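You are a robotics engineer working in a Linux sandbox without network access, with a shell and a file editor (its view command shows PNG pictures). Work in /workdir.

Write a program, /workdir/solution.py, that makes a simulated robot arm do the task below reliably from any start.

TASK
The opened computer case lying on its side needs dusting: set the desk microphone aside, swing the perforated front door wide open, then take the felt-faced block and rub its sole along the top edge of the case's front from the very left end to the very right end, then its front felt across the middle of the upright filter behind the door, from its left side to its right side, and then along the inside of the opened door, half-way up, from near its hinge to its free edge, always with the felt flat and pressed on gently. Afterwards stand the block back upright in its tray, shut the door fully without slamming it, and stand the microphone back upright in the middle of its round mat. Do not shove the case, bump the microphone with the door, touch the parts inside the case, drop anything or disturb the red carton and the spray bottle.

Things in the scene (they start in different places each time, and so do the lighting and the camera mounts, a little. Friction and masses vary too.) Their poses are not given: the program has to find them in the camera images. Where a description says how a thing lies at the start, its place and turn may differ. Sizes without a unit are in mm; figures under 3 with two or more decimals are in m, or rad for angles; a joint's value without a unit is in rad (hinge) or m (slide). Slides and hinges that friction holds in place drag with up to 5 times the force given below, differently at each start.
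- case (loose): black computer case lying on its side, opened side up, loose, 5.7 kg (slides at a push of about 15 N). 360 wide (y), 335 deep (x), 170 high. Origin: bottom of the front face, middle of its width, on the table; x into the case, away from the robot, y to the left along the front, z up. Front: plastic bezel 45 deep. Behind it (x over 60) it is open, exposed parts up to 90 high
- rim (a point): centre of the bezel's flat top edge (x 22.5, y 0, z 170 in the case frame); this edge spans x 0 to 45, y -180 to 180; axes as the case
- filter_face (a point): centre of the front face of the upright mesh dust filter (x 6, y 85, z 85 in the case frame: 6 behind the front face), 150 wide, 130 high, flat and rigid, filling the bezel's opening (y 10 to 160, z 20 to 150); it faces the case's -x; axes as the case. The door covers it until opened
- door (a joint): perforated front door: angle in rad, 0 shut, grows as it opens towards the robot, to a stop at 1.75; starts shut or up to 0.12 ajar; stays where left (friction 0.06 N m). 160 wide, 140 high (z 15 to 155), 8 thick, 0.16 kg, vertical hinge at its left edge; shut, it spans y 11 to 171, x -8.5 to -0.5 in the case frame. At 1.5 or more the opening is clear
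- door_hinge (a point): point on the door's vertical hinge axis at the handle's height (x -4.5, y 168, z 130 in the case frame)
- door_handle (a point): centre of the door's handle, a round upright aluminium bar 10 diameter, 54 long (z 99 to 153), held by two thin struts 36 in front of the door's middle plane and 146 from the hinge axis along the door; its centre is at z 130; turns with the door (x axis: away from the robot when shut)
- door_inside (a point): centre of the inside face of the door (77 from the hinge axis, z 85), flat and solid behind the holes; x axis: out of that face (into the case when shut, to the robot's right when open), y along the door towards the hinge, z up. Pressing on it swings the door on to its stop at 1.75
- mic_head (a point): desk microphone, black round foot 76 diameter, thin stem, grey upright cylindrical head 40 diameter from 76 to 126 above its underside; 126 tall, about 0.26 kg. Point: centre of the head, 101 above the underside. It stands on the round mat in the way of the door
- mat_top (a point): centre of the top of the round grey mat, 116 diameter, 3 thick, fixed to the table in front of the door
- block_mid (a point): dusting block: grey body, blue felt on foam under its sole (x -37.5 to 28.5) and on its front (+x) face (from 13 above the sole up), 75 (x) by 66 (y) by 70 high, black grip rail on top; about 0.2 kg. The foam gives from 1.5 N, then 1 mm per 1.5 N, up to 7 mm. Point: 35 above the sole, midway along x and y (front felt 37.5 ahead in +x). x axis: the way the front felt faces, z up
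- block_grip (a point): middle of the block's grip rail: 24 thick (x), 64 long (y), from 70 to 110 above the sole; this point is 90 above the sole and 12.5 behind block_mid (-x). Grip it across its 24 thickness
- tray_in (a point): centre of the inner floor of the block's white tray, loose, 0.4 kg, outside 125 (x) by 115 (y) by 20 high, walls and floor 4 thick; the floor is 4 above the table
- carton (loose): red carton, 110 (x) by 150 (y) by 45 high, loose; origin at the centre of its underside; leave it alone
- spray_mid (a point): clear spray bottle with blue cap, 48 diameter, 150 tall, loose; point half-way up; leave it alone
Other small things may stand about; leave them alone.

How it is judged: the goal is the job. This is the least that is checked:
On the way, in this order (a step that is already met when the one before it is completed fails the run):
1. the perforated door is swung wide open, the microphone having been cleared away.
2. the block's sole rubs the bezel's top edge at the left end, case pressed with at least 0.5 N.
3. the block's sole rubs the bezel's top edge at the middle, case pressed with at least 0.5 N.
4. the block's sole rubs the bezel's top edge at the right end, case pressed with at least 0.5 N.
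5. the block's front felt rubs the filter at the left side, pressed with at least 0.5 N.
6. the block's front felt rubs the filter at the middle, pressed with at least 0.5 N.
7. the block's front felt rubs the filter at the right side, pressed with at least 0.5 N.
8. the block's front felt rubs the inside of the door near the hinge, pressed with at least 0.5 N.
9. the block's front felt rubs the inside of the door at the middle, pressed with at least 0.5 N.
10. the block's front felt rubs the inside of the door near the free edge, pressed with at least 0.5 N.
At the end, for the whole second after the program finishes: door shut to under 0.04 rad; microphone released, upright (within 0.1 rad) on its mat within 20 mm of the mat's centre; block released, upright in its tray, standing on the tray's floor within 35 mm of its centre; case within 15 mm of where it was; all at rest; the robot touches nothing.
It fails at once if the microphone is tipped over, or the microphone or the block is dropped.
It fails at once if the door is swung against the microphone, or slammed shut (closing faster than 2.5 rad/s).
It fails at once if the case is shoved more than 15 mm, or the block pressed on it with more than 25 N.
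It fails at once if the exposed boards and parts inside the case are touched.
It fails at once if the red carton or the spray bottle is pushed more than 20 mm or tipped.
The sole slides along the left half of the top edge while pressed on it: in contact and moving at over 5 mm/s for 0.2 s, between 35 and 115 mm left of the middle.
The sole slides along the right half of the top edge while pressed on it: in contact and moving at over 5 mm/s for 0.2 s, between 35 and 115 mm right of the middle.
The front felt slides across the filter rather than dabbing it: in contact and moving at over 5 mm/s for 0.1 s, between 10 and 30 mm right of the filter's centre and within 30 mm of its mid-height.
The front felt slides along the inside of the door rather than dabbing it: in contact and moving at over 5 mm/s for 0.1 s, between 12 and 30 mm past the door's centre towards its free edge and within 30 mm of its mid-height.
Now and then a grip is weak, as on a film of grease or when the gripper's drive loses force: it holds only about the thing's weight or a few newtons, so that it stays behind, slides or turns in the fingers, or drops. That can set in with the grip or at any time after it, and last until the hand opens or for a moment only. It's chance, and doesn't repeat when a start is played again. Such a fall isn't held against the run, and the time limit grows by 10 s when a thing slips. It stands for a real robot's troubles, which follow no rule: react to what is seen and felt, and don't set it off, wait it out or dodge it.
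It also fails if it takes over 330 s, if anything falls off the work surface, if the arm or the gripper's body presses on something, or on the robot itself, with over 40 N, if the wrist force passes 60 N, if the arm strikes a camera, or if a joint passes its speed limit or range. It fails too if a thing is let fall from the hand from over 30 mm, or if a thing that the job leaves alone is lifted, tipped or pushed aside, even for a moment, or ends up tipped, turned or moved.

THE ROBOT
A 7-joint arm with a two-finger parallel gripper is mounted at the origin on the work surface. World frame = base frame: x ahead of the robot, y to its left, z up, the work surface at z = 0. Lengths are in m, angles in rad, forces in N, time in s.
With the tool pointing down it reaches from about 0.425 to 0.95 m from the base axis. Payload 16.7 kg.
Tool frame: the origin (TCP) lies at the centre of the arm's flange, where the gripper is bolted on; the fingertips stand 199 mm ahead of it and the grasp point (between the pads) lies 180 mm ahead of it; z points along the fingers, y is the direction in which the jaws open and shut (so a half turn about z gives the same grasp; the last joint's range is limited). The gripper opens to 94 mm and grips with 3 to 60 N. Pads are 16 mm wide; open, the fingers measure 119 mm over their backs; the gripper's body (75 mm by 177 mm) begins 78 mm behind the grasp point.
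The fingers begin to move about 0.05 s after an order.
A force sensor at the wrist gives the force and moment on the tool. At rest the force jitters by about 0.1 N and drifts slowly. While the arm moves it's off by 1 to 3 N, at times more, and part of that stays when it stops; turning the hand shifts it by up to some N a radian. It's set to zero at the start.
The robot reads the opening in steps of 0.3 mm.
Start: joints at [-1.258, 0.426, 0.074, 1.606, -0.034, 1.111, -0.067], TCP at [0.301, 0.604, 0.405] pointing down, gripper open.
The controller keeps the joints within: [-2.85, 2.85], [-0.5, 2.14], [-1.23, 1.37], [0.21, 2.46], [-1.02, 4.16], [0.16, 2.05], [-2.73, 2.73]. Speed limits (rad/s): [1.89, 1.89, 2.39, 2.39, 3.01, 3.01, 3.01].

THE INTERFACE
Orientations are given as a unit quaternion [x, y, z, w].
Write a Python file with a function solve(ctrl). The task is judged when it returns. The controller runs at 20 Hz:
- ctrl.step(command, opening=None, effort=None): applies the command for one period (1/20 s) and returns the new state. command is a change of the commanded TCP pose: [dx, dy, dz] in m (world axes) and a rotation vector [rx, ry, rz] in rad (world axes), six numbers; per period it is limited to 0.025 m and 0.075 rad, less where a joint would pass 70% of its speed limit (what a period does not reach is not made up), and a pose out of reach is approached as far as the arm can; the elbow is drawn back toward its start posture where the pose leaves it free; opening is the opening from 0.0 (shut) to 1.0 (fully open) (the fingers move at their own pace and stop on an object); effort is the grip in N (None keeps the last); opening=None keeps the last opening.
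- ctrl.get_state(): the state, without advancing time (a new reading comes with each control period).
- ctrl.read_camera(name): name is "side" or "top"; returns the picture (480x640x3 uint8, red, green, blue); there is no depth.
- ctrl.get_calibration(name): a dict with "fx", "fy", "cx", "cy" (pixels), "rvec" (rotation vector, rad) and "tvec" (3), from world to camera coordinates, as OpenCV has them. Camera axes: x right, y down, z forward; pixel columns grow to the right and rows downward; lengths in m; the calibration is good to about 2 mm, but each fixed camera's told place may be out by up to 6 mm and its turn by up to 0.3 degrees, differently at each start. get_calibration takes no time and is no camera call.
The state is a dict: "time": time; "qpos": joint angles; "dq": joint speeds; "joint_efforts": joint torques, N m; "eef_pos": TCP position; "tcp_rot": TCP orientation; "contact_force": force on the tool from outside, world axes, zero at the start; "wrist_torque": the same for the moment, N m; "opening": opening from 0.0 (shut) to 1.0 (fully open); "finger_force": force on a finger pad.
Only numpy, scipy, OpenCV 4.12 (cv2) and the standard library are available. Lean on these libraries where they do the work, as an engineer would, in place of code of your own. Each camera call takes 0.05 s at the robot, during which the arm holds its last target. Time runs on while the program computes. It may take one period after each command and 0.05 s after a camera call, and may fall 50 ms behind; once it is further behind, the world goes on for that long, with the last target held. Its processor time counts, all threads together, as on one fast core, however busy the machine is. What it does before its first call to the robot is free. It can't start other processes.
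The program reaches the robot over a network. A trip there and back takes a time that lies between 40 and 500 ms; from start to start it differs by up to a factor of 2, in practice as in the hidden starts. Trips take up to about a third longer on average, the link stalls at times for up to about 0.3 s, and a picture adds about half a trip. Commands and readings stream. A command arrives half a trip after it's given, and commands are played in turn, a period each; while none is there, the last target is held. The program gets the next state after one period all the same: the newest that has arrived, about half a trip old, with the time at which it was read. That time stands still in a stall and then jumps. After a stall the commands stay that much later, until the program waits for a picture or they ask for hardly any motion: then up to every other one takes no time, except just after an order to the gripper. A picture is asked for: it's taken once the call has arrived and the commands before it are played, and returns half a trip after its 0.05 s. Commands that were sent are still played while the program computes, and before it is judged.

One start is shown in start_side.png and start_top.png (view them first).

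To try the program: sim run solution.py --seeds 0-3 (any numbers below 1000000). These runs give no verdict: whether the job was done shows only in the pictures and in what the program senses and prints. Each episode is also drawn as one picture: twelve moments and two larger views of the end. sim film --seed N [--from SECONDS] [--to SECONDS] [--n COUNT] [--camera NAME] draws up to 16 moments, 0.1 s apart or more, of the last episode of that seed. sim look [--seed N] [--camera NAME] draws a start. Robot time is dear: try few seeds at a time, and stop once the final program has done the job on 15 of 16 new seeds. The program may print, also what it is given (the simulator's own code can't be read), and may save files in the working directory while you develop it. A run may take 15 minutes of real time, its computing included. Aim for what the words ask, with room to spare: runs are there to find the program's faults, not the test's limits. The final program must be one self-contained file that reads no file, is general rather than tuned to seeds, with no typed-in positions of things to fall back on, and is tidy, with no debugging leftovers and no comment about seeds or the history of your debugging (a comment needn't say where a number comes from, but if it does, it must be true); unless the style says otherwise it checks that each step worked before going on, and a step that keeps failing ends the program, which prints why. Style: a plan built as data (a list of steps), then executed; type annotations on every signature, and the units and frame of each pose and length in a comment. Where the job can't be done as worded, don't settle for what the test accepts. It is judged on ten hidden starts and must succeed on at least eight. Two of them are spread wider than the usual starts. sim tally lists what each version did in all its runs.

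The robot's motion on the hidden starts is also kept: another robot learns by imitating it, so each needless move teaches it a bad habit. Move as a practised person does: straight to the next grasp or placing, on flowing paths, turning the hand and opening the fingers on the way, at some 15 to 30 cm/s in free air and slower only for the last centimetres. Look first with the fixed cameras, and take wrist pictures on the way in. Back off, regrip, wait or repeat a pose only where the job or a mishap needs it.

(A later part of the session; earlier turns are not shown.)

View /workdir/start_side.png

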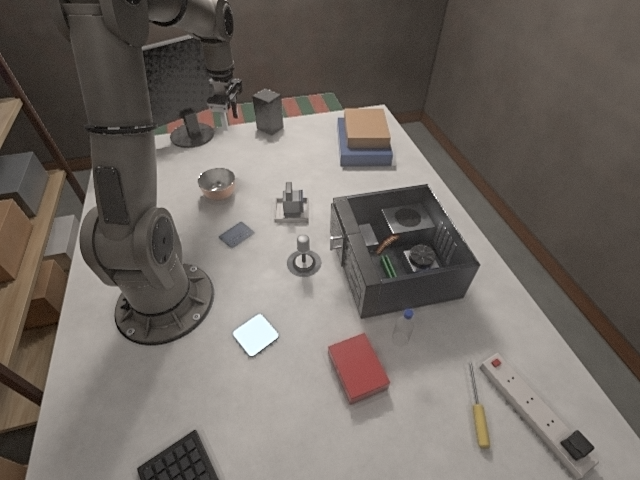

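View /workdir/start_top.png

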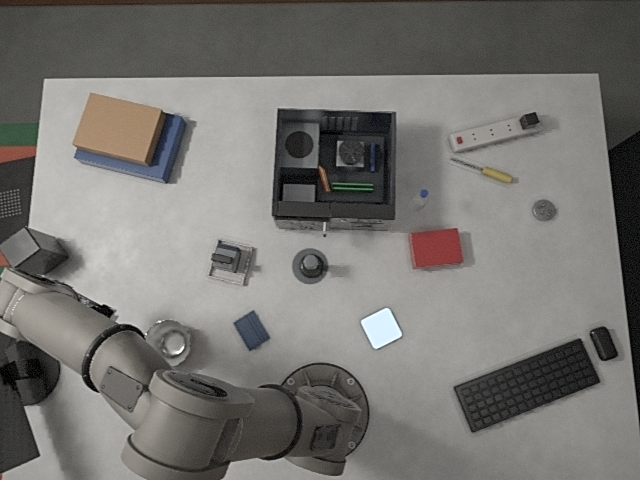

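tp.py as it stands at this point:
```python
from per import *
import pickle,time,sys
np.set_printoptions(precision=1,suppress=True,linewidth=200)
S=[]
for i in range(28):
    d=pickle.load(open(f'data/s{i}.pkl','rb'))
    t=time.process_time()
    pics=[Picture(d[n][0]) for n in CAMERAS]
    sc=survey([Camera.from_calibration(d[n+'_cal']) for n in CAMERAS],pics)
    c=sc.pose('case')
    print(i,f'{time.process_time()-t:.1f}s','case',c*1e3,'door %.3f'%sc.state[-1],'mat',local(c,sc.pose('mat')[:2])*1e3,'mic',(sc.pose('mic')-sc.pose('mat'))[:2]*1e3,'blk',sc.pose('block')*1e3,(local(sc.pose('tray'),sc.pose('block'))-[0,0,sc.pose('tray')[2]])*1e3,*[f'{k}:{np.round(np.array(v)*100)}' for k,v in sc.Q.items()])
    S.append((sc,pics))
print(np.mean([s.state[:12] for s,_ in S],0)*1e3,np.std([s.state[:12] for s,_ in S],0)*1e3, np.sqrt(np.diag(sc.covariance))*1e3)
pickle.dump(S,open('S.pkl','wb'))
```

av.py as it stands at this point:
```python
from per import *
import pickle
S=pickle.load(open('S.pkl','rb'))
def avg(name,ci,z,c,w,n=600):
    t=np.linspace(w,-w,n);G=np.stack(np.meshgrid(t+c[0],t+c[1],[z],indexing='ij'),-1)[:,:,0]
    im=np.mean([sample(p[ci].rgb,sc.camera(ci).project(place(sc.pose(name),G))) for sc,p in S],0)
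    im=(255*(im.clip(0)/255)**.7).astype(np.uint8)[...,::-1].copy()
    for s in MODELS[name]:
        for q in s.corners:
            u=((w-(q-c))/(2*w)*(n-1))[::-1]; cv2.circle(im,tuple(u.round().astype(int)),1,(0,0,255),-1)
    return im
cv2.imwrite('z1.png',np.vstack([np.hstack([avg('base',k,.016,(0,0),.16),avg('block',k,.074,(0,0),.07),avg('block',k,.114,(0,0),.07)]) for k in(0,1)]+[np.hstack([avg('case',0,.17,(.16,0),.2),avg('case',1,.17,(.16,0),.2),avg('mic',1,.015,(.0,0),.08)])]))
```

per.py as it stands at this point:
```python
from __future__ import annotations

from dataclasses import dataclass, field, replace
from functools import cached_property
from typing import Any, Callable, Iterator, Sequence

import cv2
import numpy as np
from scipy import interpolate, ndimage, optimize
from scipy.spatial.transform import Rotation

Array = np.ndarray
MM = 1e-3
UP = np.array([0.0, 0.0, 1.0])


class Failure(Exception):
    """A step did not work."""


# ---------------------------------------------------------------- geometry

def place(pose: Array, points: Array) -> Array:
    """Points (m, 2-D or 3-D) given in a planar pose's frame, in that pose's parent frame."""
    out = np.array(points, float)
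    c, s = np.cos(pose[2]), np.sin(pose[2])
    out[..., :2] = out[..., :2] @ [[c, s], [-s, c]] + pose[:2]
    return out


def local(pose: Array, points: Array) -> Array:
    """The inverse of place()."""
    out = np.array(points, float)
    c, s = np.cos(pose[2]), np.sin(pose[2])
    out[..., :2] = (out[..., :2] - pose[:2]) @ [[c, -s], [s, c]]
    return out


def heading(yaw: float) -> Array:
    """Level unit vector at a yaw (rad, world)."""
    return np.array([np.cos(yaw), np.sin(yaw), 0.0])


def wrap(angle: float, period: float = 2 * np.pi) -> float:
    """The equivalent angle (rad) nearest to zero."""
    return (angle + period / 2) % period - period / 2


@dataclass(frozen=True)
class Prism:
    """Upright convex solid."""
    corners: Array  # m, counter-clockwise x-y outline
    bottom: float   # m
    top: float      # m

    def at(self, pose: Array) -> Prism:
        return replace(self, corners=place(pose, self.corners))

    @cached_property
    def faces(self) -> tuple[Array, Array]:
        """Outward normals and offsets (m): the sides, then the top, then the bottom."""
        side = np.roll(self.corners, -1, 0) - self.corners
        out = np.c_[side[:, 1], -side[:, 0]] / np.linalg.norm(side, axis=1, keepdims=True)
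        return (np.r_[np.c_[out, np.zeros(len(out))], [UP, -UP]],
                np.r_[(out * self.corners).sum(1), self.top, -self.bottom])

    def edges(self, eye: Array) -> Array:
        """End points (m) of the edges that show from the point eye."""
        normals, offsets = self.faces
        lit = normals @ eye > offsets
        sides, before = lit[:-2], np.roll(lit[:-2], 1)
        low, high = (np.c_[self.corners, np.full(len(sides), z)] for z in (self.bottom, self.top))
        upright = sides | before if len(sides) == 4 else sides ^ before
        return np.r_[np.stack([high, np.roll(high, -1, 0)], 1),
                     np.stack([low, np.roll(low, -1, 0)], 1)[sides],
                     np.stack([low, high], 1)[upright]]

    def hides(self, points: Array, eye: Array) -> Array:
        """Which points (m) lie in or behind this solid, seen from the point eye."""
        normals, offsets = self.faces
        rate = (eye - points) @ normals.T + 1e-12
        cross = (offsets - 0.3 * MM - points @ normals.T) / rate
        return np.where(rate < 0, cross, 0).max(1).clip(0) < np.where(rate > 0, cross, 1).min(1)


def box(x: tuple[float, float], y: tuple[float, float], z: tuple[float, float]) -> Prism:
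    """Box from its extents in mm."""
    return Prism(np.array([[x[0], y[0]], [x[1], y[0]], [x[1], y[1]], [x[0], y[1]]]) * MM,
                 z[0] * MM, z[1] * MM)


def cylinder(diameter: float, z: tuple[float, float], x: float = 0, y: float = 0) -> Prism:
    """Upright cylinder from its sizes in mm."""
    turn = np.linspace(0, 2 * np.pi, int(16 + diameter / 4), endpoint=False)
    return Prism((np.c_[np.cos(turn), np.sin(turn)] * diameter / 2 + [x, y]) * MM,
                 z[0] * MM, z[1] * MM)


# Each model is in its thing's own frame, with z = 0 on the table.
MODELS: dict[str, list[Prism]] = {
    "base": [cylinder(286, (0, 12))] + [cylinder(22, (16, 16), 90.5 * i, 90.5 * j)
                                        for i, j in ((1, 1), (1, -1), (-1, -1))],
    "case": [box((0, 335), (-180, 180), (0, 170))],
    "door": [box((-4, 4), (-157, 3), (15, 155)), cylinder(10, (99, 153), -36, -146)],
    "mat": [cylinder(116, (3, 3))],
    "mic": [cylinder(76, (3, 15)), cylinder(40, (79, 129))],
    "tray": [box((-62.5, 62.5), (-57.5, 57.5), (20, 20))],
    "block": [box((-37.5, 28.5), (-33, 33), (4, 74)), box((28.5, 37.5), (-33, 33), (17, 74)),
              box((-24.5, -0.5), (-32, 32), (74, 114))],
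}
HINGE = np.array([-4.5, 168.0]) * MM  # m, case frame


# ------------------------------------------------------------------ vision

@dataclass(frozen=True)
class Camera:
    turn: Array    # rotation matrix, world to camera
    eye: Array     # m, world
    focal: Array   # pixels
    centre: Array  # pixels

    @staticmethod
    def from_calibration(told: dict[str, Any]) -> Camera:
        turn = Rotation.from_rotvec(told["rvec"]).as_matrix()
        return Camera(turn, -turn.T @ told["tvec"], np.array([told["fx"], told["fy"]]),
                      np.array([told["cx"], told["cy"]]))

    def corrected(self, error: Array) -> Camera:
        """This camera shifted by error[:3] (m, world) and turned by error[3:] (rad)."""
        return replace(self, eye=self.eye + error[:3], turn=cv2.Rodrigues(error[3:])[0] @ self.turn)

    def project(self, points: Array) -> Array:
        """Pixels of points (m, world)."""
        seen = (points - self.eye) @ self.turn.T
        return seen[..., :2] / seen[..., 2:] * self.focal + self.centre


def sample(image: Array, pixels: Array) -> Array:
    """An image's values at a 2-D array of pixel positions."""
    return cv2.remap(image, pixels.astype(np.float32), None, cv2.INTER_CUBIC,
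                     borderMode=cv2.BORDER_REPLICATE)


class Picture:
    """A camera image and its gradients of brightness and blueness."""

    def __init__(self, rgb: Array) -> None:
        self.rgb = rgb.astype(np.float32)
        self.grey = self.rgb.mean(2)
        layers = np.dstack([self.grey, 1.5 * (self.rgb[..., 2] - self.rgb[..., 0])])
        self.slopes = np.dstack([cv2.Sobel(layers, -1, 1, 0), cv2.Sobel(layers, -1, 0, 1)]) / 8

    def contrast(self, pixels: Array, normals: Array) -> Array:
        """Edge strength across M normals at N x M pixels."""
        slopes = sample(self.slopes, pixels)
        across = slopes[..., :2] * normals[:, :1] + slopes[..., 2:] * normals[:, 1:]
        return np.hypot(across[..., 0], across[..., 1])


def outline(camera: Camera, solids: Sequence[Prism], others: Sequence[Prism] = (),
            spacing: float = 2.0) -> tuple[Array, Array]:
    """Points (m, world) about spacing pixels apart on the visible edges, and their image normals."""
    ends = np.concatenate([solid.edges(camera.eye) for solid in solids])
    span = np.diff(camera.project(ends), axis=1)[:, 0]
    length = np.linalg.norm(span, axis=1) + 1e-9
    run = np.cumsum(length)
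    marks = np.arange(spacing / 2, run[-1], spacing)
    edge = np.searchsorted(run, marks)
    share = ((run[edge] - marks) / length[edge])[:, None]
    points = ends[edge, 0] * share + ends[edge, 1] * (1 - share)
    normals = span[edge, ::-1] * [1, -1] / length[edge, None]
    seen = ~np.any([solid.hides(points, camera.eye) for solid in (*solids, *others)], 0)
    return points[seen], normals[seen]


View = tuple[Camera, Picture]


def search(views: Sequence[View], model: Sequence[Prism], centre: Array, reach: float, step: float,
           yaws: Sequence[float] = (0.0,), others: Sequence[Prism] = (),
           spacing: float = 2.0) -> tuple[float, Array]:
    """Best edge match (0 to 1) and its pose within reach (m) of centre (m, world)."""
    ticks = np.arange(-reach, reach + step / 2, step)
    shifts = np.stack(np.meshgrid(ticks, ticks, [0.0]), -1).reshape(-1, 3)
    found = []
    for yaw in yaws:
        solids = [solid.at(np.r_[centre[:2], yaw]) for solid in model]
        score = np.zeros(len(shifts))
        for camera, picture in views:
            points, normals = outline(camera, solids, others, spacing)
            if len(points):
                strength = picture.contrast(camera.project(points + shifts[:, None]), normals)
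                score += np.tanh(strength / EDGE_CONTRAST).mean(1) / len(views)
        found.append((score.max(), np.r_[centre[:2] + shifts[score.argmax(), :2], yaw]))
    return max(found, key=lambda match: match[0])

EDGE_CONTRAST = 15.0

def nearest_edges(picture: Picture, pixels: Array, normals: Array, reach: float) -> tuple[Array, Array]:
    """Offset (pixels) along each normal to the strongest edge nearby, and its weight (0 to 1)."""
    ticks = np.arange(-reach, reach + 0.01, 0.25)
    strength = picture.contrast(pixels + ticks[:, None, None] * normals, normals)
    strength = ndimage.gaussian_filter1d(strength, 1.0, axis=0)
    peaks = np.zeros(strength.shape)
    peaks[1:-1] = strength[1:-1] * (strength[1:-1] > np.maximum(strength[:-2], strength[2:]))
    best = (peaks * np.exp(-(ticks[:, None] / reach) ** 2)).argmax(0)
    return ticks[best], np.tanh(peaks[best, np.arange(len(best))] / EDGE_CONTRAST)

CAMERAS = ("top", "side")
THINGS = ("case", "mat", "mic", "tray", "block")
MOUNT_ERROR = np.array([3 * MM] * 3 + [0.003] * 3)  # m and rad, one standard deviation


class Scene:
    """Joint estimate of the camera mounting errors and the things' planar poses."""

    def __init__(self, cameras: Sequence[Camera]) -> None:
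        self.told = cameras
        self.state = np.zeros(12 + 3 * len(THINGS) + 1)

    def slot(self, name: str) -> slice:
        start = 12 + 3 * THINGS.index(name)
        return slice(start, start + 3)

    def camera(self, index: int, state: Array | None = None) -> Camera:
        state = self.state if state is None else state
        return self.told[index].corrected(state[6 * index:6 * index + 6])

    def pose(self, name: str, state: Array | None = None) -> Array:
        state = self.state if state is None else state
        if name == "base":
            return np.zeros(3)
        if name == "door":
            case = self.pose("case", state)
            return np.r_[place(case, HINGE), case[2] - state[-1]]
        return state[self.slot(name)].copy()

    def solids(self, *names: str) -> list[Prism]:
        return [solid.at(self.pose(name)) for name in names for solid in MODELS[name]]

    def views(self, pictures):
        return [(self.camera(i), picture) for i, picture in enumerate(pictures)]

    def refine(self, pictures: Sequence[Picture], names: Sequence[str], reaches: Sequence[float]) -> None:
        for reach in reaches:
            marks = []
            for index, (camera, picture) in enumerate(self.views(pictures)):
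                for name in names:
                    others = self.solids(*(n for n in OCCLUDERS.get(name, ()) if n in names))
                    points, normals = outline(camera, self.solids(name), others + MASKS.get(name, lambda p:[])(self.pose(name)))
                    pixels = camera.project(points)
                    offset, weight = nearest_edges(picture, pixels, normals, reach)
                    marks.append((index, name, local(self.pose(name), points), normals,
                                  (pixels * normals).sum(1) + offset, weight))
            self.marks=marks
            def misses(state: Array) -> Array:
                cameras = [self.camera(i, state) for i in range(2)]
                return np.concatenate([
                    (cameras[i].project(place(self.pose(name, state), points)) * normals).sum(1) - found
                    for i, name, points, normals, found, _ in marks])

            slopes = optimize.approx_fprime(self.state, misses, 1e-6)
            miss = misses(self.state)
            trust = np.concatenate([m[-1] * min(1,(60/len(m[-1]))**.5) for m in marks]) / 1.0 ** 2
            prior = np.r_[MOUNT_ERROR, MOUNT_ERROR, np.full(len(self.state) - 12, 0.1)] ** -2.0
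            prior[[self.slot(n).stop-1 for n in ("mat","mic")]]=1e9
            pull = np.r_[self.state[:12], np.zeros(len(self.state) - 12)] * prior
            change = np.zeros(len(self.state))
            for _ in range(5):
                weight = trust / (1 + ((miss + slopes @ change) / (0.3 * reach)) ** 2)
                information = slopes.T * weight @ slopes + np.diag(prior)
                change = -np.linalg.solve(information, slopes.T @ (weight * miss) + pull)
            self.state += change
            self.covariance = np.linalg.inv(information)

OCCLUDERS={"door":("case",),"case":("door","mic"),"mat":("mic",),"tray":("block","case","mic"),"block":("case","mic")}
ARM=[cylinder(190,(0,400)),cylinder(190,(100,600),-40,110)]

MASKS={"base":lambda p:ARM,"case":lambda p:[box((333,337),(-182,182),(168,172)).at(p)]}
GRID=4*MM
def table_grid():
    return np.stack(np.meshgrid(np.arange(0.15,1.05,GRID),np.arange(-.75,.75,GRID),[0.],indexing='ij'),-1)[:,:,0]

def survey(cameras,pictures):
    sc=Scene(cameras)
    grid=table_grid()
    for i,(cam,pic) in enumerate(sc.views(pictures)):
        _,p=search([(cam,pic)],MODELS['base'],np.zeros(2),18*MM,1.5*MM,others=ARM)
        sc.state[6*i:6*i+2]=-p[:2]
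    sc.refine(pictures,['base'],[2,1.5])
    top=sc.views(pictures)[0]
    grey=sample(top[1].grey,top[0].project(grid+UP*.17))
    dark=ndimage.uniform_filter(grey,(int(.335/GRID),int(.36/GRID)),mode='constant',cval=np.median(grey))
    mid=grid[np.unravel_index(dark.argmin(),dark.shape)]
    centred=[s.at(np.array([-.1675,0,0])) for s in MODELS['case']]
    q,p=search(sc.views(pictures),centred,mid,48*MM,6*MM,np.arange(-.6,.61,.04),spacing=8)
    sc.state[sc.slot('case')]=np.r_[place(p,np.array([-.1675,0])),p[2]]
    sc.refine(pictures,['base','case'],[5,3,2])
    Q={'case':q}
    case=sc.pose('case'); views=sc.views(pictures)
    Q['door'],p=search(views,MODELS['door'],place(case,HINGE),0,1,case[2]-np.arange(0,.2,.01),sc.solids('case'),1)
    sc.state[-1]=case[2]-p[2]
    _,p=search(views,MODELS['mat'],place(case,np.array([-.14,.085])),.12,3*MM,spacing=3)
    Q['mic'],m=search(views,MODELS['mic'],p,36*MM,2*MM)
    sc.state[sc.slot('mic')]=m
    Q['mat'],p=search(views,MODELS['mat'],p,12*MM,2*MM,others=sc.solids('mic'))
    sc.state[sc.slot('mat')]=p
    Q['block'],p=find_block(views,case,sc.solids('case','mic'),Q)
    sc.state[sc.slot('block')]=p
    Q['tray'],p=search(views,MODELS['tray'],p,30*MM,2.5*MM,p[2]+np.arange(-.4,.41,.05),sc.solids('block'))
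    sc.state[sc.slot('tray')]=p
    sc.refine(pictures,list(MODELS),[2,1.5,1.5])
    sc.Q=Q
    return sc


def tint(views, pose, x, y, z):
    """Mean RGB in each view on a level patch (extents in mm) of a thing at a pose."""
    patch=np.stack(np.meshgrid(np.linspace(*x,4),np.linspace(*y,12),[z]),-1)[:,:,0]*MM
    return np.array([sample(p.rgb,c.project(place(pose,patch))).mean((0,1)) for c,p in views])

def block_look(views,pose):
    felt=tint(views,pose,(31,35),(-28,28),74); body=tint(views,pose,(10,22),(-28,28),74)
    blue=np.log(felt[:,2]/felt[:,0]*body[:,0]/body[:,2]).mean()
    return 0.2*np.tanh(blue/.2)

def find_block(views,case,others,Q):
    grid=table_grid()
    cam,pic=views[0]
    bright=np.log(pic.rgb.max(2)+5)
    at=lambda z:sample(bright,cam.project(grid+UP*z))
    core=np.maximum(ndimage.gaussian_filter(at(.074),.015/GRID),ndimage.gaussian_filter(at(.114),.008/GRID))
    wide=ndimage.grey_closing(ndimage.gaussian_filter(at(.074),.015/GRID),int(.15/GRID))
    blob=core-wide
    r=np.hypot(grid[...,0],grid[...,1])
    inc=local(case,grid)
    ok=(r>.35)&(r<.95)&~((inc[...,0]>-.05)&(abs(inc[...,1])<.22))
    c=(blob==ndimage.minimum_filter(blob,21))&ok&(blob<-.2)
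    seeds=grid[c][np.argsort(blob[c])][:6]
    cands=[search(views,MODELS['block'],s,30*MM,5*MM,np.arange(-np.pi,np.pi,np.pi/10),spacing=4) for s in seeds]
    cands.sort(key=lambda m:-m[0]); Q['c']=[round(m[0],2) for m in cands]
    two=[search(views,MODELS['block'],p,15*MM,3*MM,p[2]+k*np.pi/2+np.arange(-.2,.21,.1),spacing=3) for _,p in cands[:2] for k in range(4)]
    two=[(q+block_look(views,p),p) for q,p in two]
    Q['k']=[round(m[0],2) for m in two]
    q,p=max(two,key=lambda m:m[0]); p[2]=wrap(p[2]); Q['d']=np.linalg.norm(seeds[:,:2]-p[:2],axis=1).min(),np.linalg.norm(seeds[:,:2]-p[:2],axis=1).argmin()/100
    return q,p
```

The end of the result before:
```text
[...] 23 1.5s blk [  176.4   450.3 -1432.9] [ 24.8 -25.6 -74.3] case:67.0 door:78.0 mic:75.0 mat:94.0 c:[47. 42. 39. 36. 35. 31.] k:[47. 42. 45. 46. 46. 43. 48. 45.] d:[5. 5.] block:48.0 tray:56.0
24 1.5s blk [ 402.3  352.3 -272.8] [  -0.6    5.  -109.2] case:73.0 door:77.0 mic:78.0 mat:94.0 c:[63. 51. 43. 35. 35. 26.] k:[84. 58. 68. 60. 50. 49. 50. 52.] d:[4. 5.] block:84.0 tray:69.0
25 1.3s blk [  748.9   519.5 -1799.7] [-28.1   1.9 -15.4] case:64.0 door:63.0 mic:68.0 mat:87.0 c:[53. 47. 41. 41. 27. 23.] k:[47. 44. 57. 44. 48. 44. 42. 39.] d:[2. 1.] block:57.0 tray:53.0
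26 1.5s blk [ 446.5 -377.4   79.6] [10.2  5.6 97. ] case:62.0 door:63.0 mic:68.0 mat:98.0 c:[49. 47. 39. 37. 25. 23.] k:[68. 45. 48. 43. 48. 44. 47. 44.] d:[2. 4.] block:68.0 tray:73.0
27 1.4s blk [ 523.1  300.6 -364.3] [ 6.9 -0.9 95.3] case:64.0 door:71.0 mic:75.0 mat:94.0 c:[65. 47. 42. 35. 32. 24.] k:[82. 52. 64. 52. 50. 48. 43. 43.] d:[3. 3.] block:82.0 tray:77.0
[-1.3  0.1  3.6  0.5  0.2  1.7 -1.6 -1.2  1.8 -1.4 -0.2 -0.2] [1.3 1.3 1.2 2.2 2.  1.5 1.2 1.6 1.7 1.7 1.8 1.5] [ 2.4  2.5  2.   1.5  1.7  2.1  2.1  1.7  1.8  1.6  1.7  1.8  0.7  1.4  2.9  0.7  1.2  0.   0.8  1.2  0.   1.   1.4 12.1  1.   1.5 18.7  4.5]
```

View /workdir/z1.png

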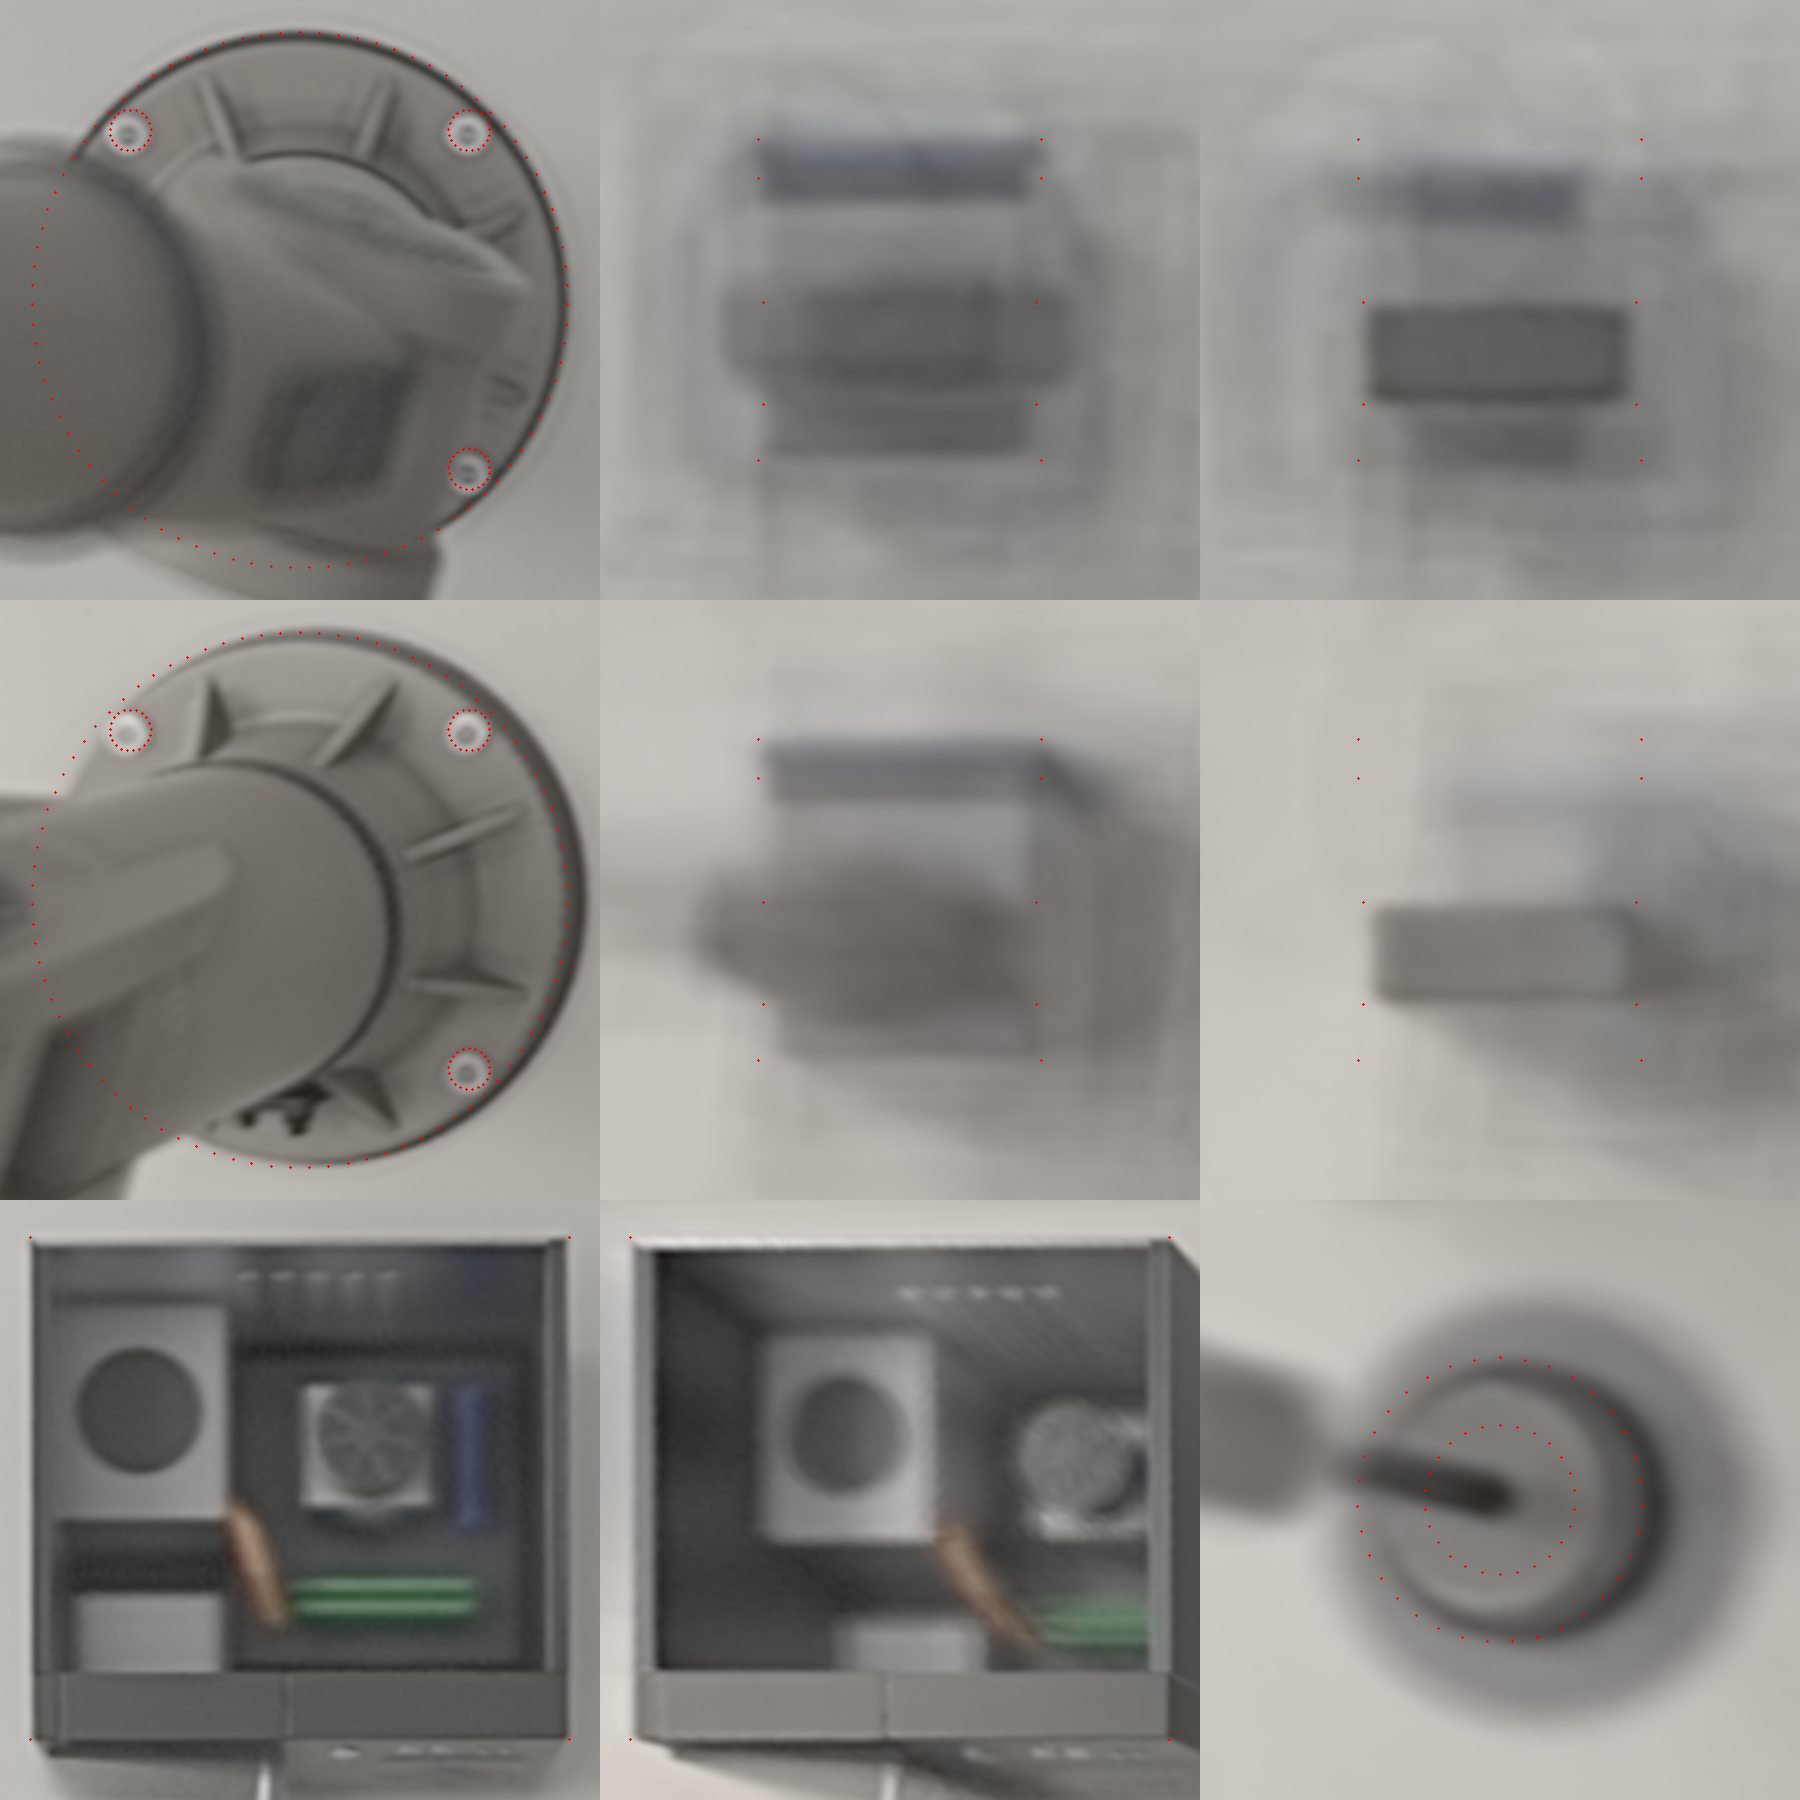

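```bash
cd /workdir; python3 - <<'E'
s=open('per.py').read()
a=s.index("def find_block(")
s=s[:a]+'''def tray_candidates(view, count=4):
    camera,picture=view
    grid=table_grid()
    level=sample(picture.grey,camera.project(grid+UP*.02))
    slope=np.dstack([cv2.Sobel(level,-1,0,1),cv2.Sobel(level,-1,1,0)])/(8*EDGE_CONTRAST)
    yaws=np.arange(0,np.pi/2,np.pi/24)
    scores=np.zeros((len(yaws),*level.shape),np.float32)
    for score,yaw in zip(scores,yaws):
        pair=[np.tanh(abs(slope@heading(yaw+turn)[:2].astype(np.float32))) for turn in (0,np.pi/2)]
        kernel=np.zeros((51,51),np.float32)
        for turn,sign in ((0,1),(np.pi/2,-1)):
            for side in (-1,1):
                ends=place(np.array([25,25,yaw+turn]),np.array([[side*.058,-.052],[side*.058,.052]])/GRID)
                cv2.line(kernel,*ends[:,::-1].round().astype(int),sign/(4*.104/GRID*3),2)
        score[:]=cv2.filter2D(pair[0]-pair[1],-1,kernel)
    best=scores.max(0)*(np.hypot(grid[...,0],grid[...,1])>.35)
    rows,cols=np.nonzero(best==ndimage.maximum_filter(best,31))
    order=np.argsort(-best[rows,cols])[:count]
    return [np.r_[grid[r,c,:2],yaws[scores[:,r,c].argmax()],best[r,c]] for r,c in zip(rows[order],cols[order])]

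def find_block(views,case,others,Q):
    trays=tray_candidates(views[0]); Q['t']=[t[3] for t in trays]
    two=[search(views,MODELS['block'],t,24*MM,4*MM,t[2]+k*np.pi/2+np.arange(-.24,.25,.12),spacing=4) for t in trays for k in range(4)]
    two=[(q+block_look(views,p),p) for q,p in two]
    Q['k']=np.sort([m[0] for m in two])[::-1][:4]; Q['i']=np.argmax([m[0] for m in two])//4/100
    q,p=max(two,key=lambda m:m[0]); p[2]=wrap(p[2])
    return search(views,MODELS['block'],p,6*MM,1.5*MM,p[2]+np.arange(-.12,.13,.04))
'''
s=s.replace('''[box((-37.5, 28.5), (-33, 33), (4, 74)), box((28.5, 37.5), (-33, 33), (17, 74)),''','''[box((-37.5, 23.5), (-32, 32), (4, 74)), box((23.5, 37.5), (-33, 33), (17, 74)),''')
s=s.replace('''        self.slopes = np.dstack([cv2.Sobel(layers, -1, 1, 0), cv2.Sobel(layers, -1, 0, 1)]) / 8
''','''        self.slopes = np.dstack([cv2.Sobel(layers, -1, 1, 0), cv2.Sobel(layers, -1, 0, 1)]) / 8
''').replace('''        layers = np.dstack([self.grey,''','''        light = self.grey ** GAMMA
        layers = np.dstack([light,''').replace('''    def contrast(self, pixels''','''        self.slopes[..., ::2] /= GAMMA * (cv2.GaussianBlur(self.grey, (0, 0), 4)[..., None] + 5) ** (GAMMA - 1)

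    def contrast(self, pixels''').replace('EDGE_CONTRAST = 15.0','EDGE_CONTRAST = 15.0\nGAMMA=2.2')
s=s.replace("score += np.tanh(strength / EDGE_CONTRAST).mean(1) / len(views)","score += (np.tanh(strength / EDGE_CONTRAST)-0.5*np.tanh(along/EDGE_CONTRAST)).mean(1) / len(views)").replace("strength = picture.contrast(camera.project(points + shifts[:, None]), normals)","strength,along = picture.contrast(camera.project(points + shifts[:, None]), normals)").replace("strength = picture.contrast(pixels","strength,_ = picture.contrast(pixels").replace("return np.hypot(across[..., 0], across[..., 1])","return np.hypot(across[..., 0], across[..., 1]), abs(slopes[..., 0] * normals[:, 1] - slopes[..., 2] * normals[:, 0])")
s=s.replace("tint(views,pose,(31,35)","tint(views,pose,(27,35)").replace("(10,22),(-28","(6,18),(-28")
s=s.replace('cylinder(76, (3, 15))','cylinder(76, (3, 10))').replace('cylinder(22, (16, 16)','cylinder(20, (16, 16)')
open('per.py','w').write(s)
E
OMP_NUM_THREADS=1 python3 tp.py | sed 's/case \[.*blk/blk/'; python3 av.py
```

View /workdir/z1.png

```text
0 1.4s blk [ 493.2 -392.1 1590.6] [ 21.   32.5 -11.6] case:60.0 door:61.0 mic:58.0 mat:86.0 t:[42. 37. 37. 37.] k:[43. 42. 30. 29.] i:1.0 block:34.0 tray:58.0
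1 1.2s blk [ 403.9 -487.2  -31.5] [ -5.8  -2.  111.7] case:56.0 door:47.0 mic:45.0 mat:84.0 t:[49. 48. 47. 37.] k:[57. 55. 49. 48.] i:0.0 block:48.0 tray:58.0
2 1.4s blk [479.9 502.9 242.4] [  1.3   8.9 -42.2] case:65.0 door:63.0 mic:49.0 mat:90.0 t:[43. 41. 38. 37.] k:[61. 49. 45. 43.] i:3.0 block:52.0 tray:61.0
3 1.3s blk [ 427.3 -366.   326.9] [ 11.2  -5.2 112.9] case:65.0 door:56.0 mic:60.0 mat:86.0 t:[52. 45. 41. 35.] k:[59. 46. 39. 36.] i:2.0 block:54.0 tray:62.0
4 1.3s blk [ 410.5 -322.9   61.7] [15.6  2.4 14. ] case:61.0 door:59.0 mic:51.0 mat:88.0 t:[42. 41. 37. 34.] k:[57. 39. 38. 28.] i:0.0 block:51.0 tray:60.0
5 1.0s blk [535.7 356.9 -57.8] [-3.1  8.9 33.6] case:53.0 door:51.0 mic:57.0 mat:82.0 t:[44. 44. 40. 37.] k:[59. 40. 36. 34.] i:0.0 block:54.0 tray:53.0
6 1.1s blk [388.2 470.6 358.8] [-13.8  -3.4  73.7] case:55.0 door:53.0 mic:54.0 mat:86.0 t:[42. 39. 35. 35.] k:[56. 42. 33. 33.] i:1.0 block:50.0 tray:54.0
7 1.1s blk [479.6 436.9 256.7] [12.3 -8.2 21.5] case:62.0 door:56.0 mic:55.0 mat:86.0 t:[42. 39. 36. 35.] k:[44. 43. 35. 27.] i:0.0 block:24.0 tray:60.0
8 1.2s blk [  427.7   353.4 -1571.1] [ 24.3 -31.   17.4] case:59.0 door:59.0 mic:52.0 mat:86.0 t:[48. 43. 42. 41.] k:[48. 47. 46. 41.] i:2.0 block:42.0 tray:58.0
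Traceback (most recent call last):
  File "/workdir/tp.py", line 9, in <module>
    sc=survey([Camera.from_calibration(d[n+'_cal']) for n in CAMERAS],pics)
  File "/workdir/per.py", line 317, in survey
    sc.refine(pictures,list(MODELS),[2,1.5,1.5])
    ~~~~~~~~~^^^^^^^^^^^^^^^^^^^^^^^^^^^^^^^^^^^
  File "/workdir/per.py", line 257, in refine
    offset, weight = nearest_edges(picture, pixels, normals, reach)
                     ~~~~~~~~~~~~~^^^^^^^^^^^^^^^^^^^^^^^^^^^^^^^^^
  File "/workdir/per.py", line 207, in nearest_edges
    strength,_ = picture.contrast(pixels + ticks[:, None, None] * normals, normals)
                 ~~~~~~~~~~~~~~~~^^^^^^^^^^^^^^^^^^^^^^^^^^^^^^^^^^^^^^^^^^^^^^^^^^
  File "/workdir/per.py", line 159, in contrast
    slopes = sample(self.slopes, pixels)
  File "/workdir/per.py", line 141, in sample
    return cv2.remap(image, pixels.astype(np.float32), None, cv2.INTER_CUBIC,
           ~~~~~~~~~^^^^^^^^^^^^^^^^^^^^^^^^^^^^^^^^^^^^^^^^^^^^^^^^^^^^^^^^^
cv2.error: OpenCV(4.12.0) /io/opencv/modules/imgproc/src/imgwarp.cpp:1703: error: (-215:Assertion failed) !_map1.empty() in function 'remap'
```

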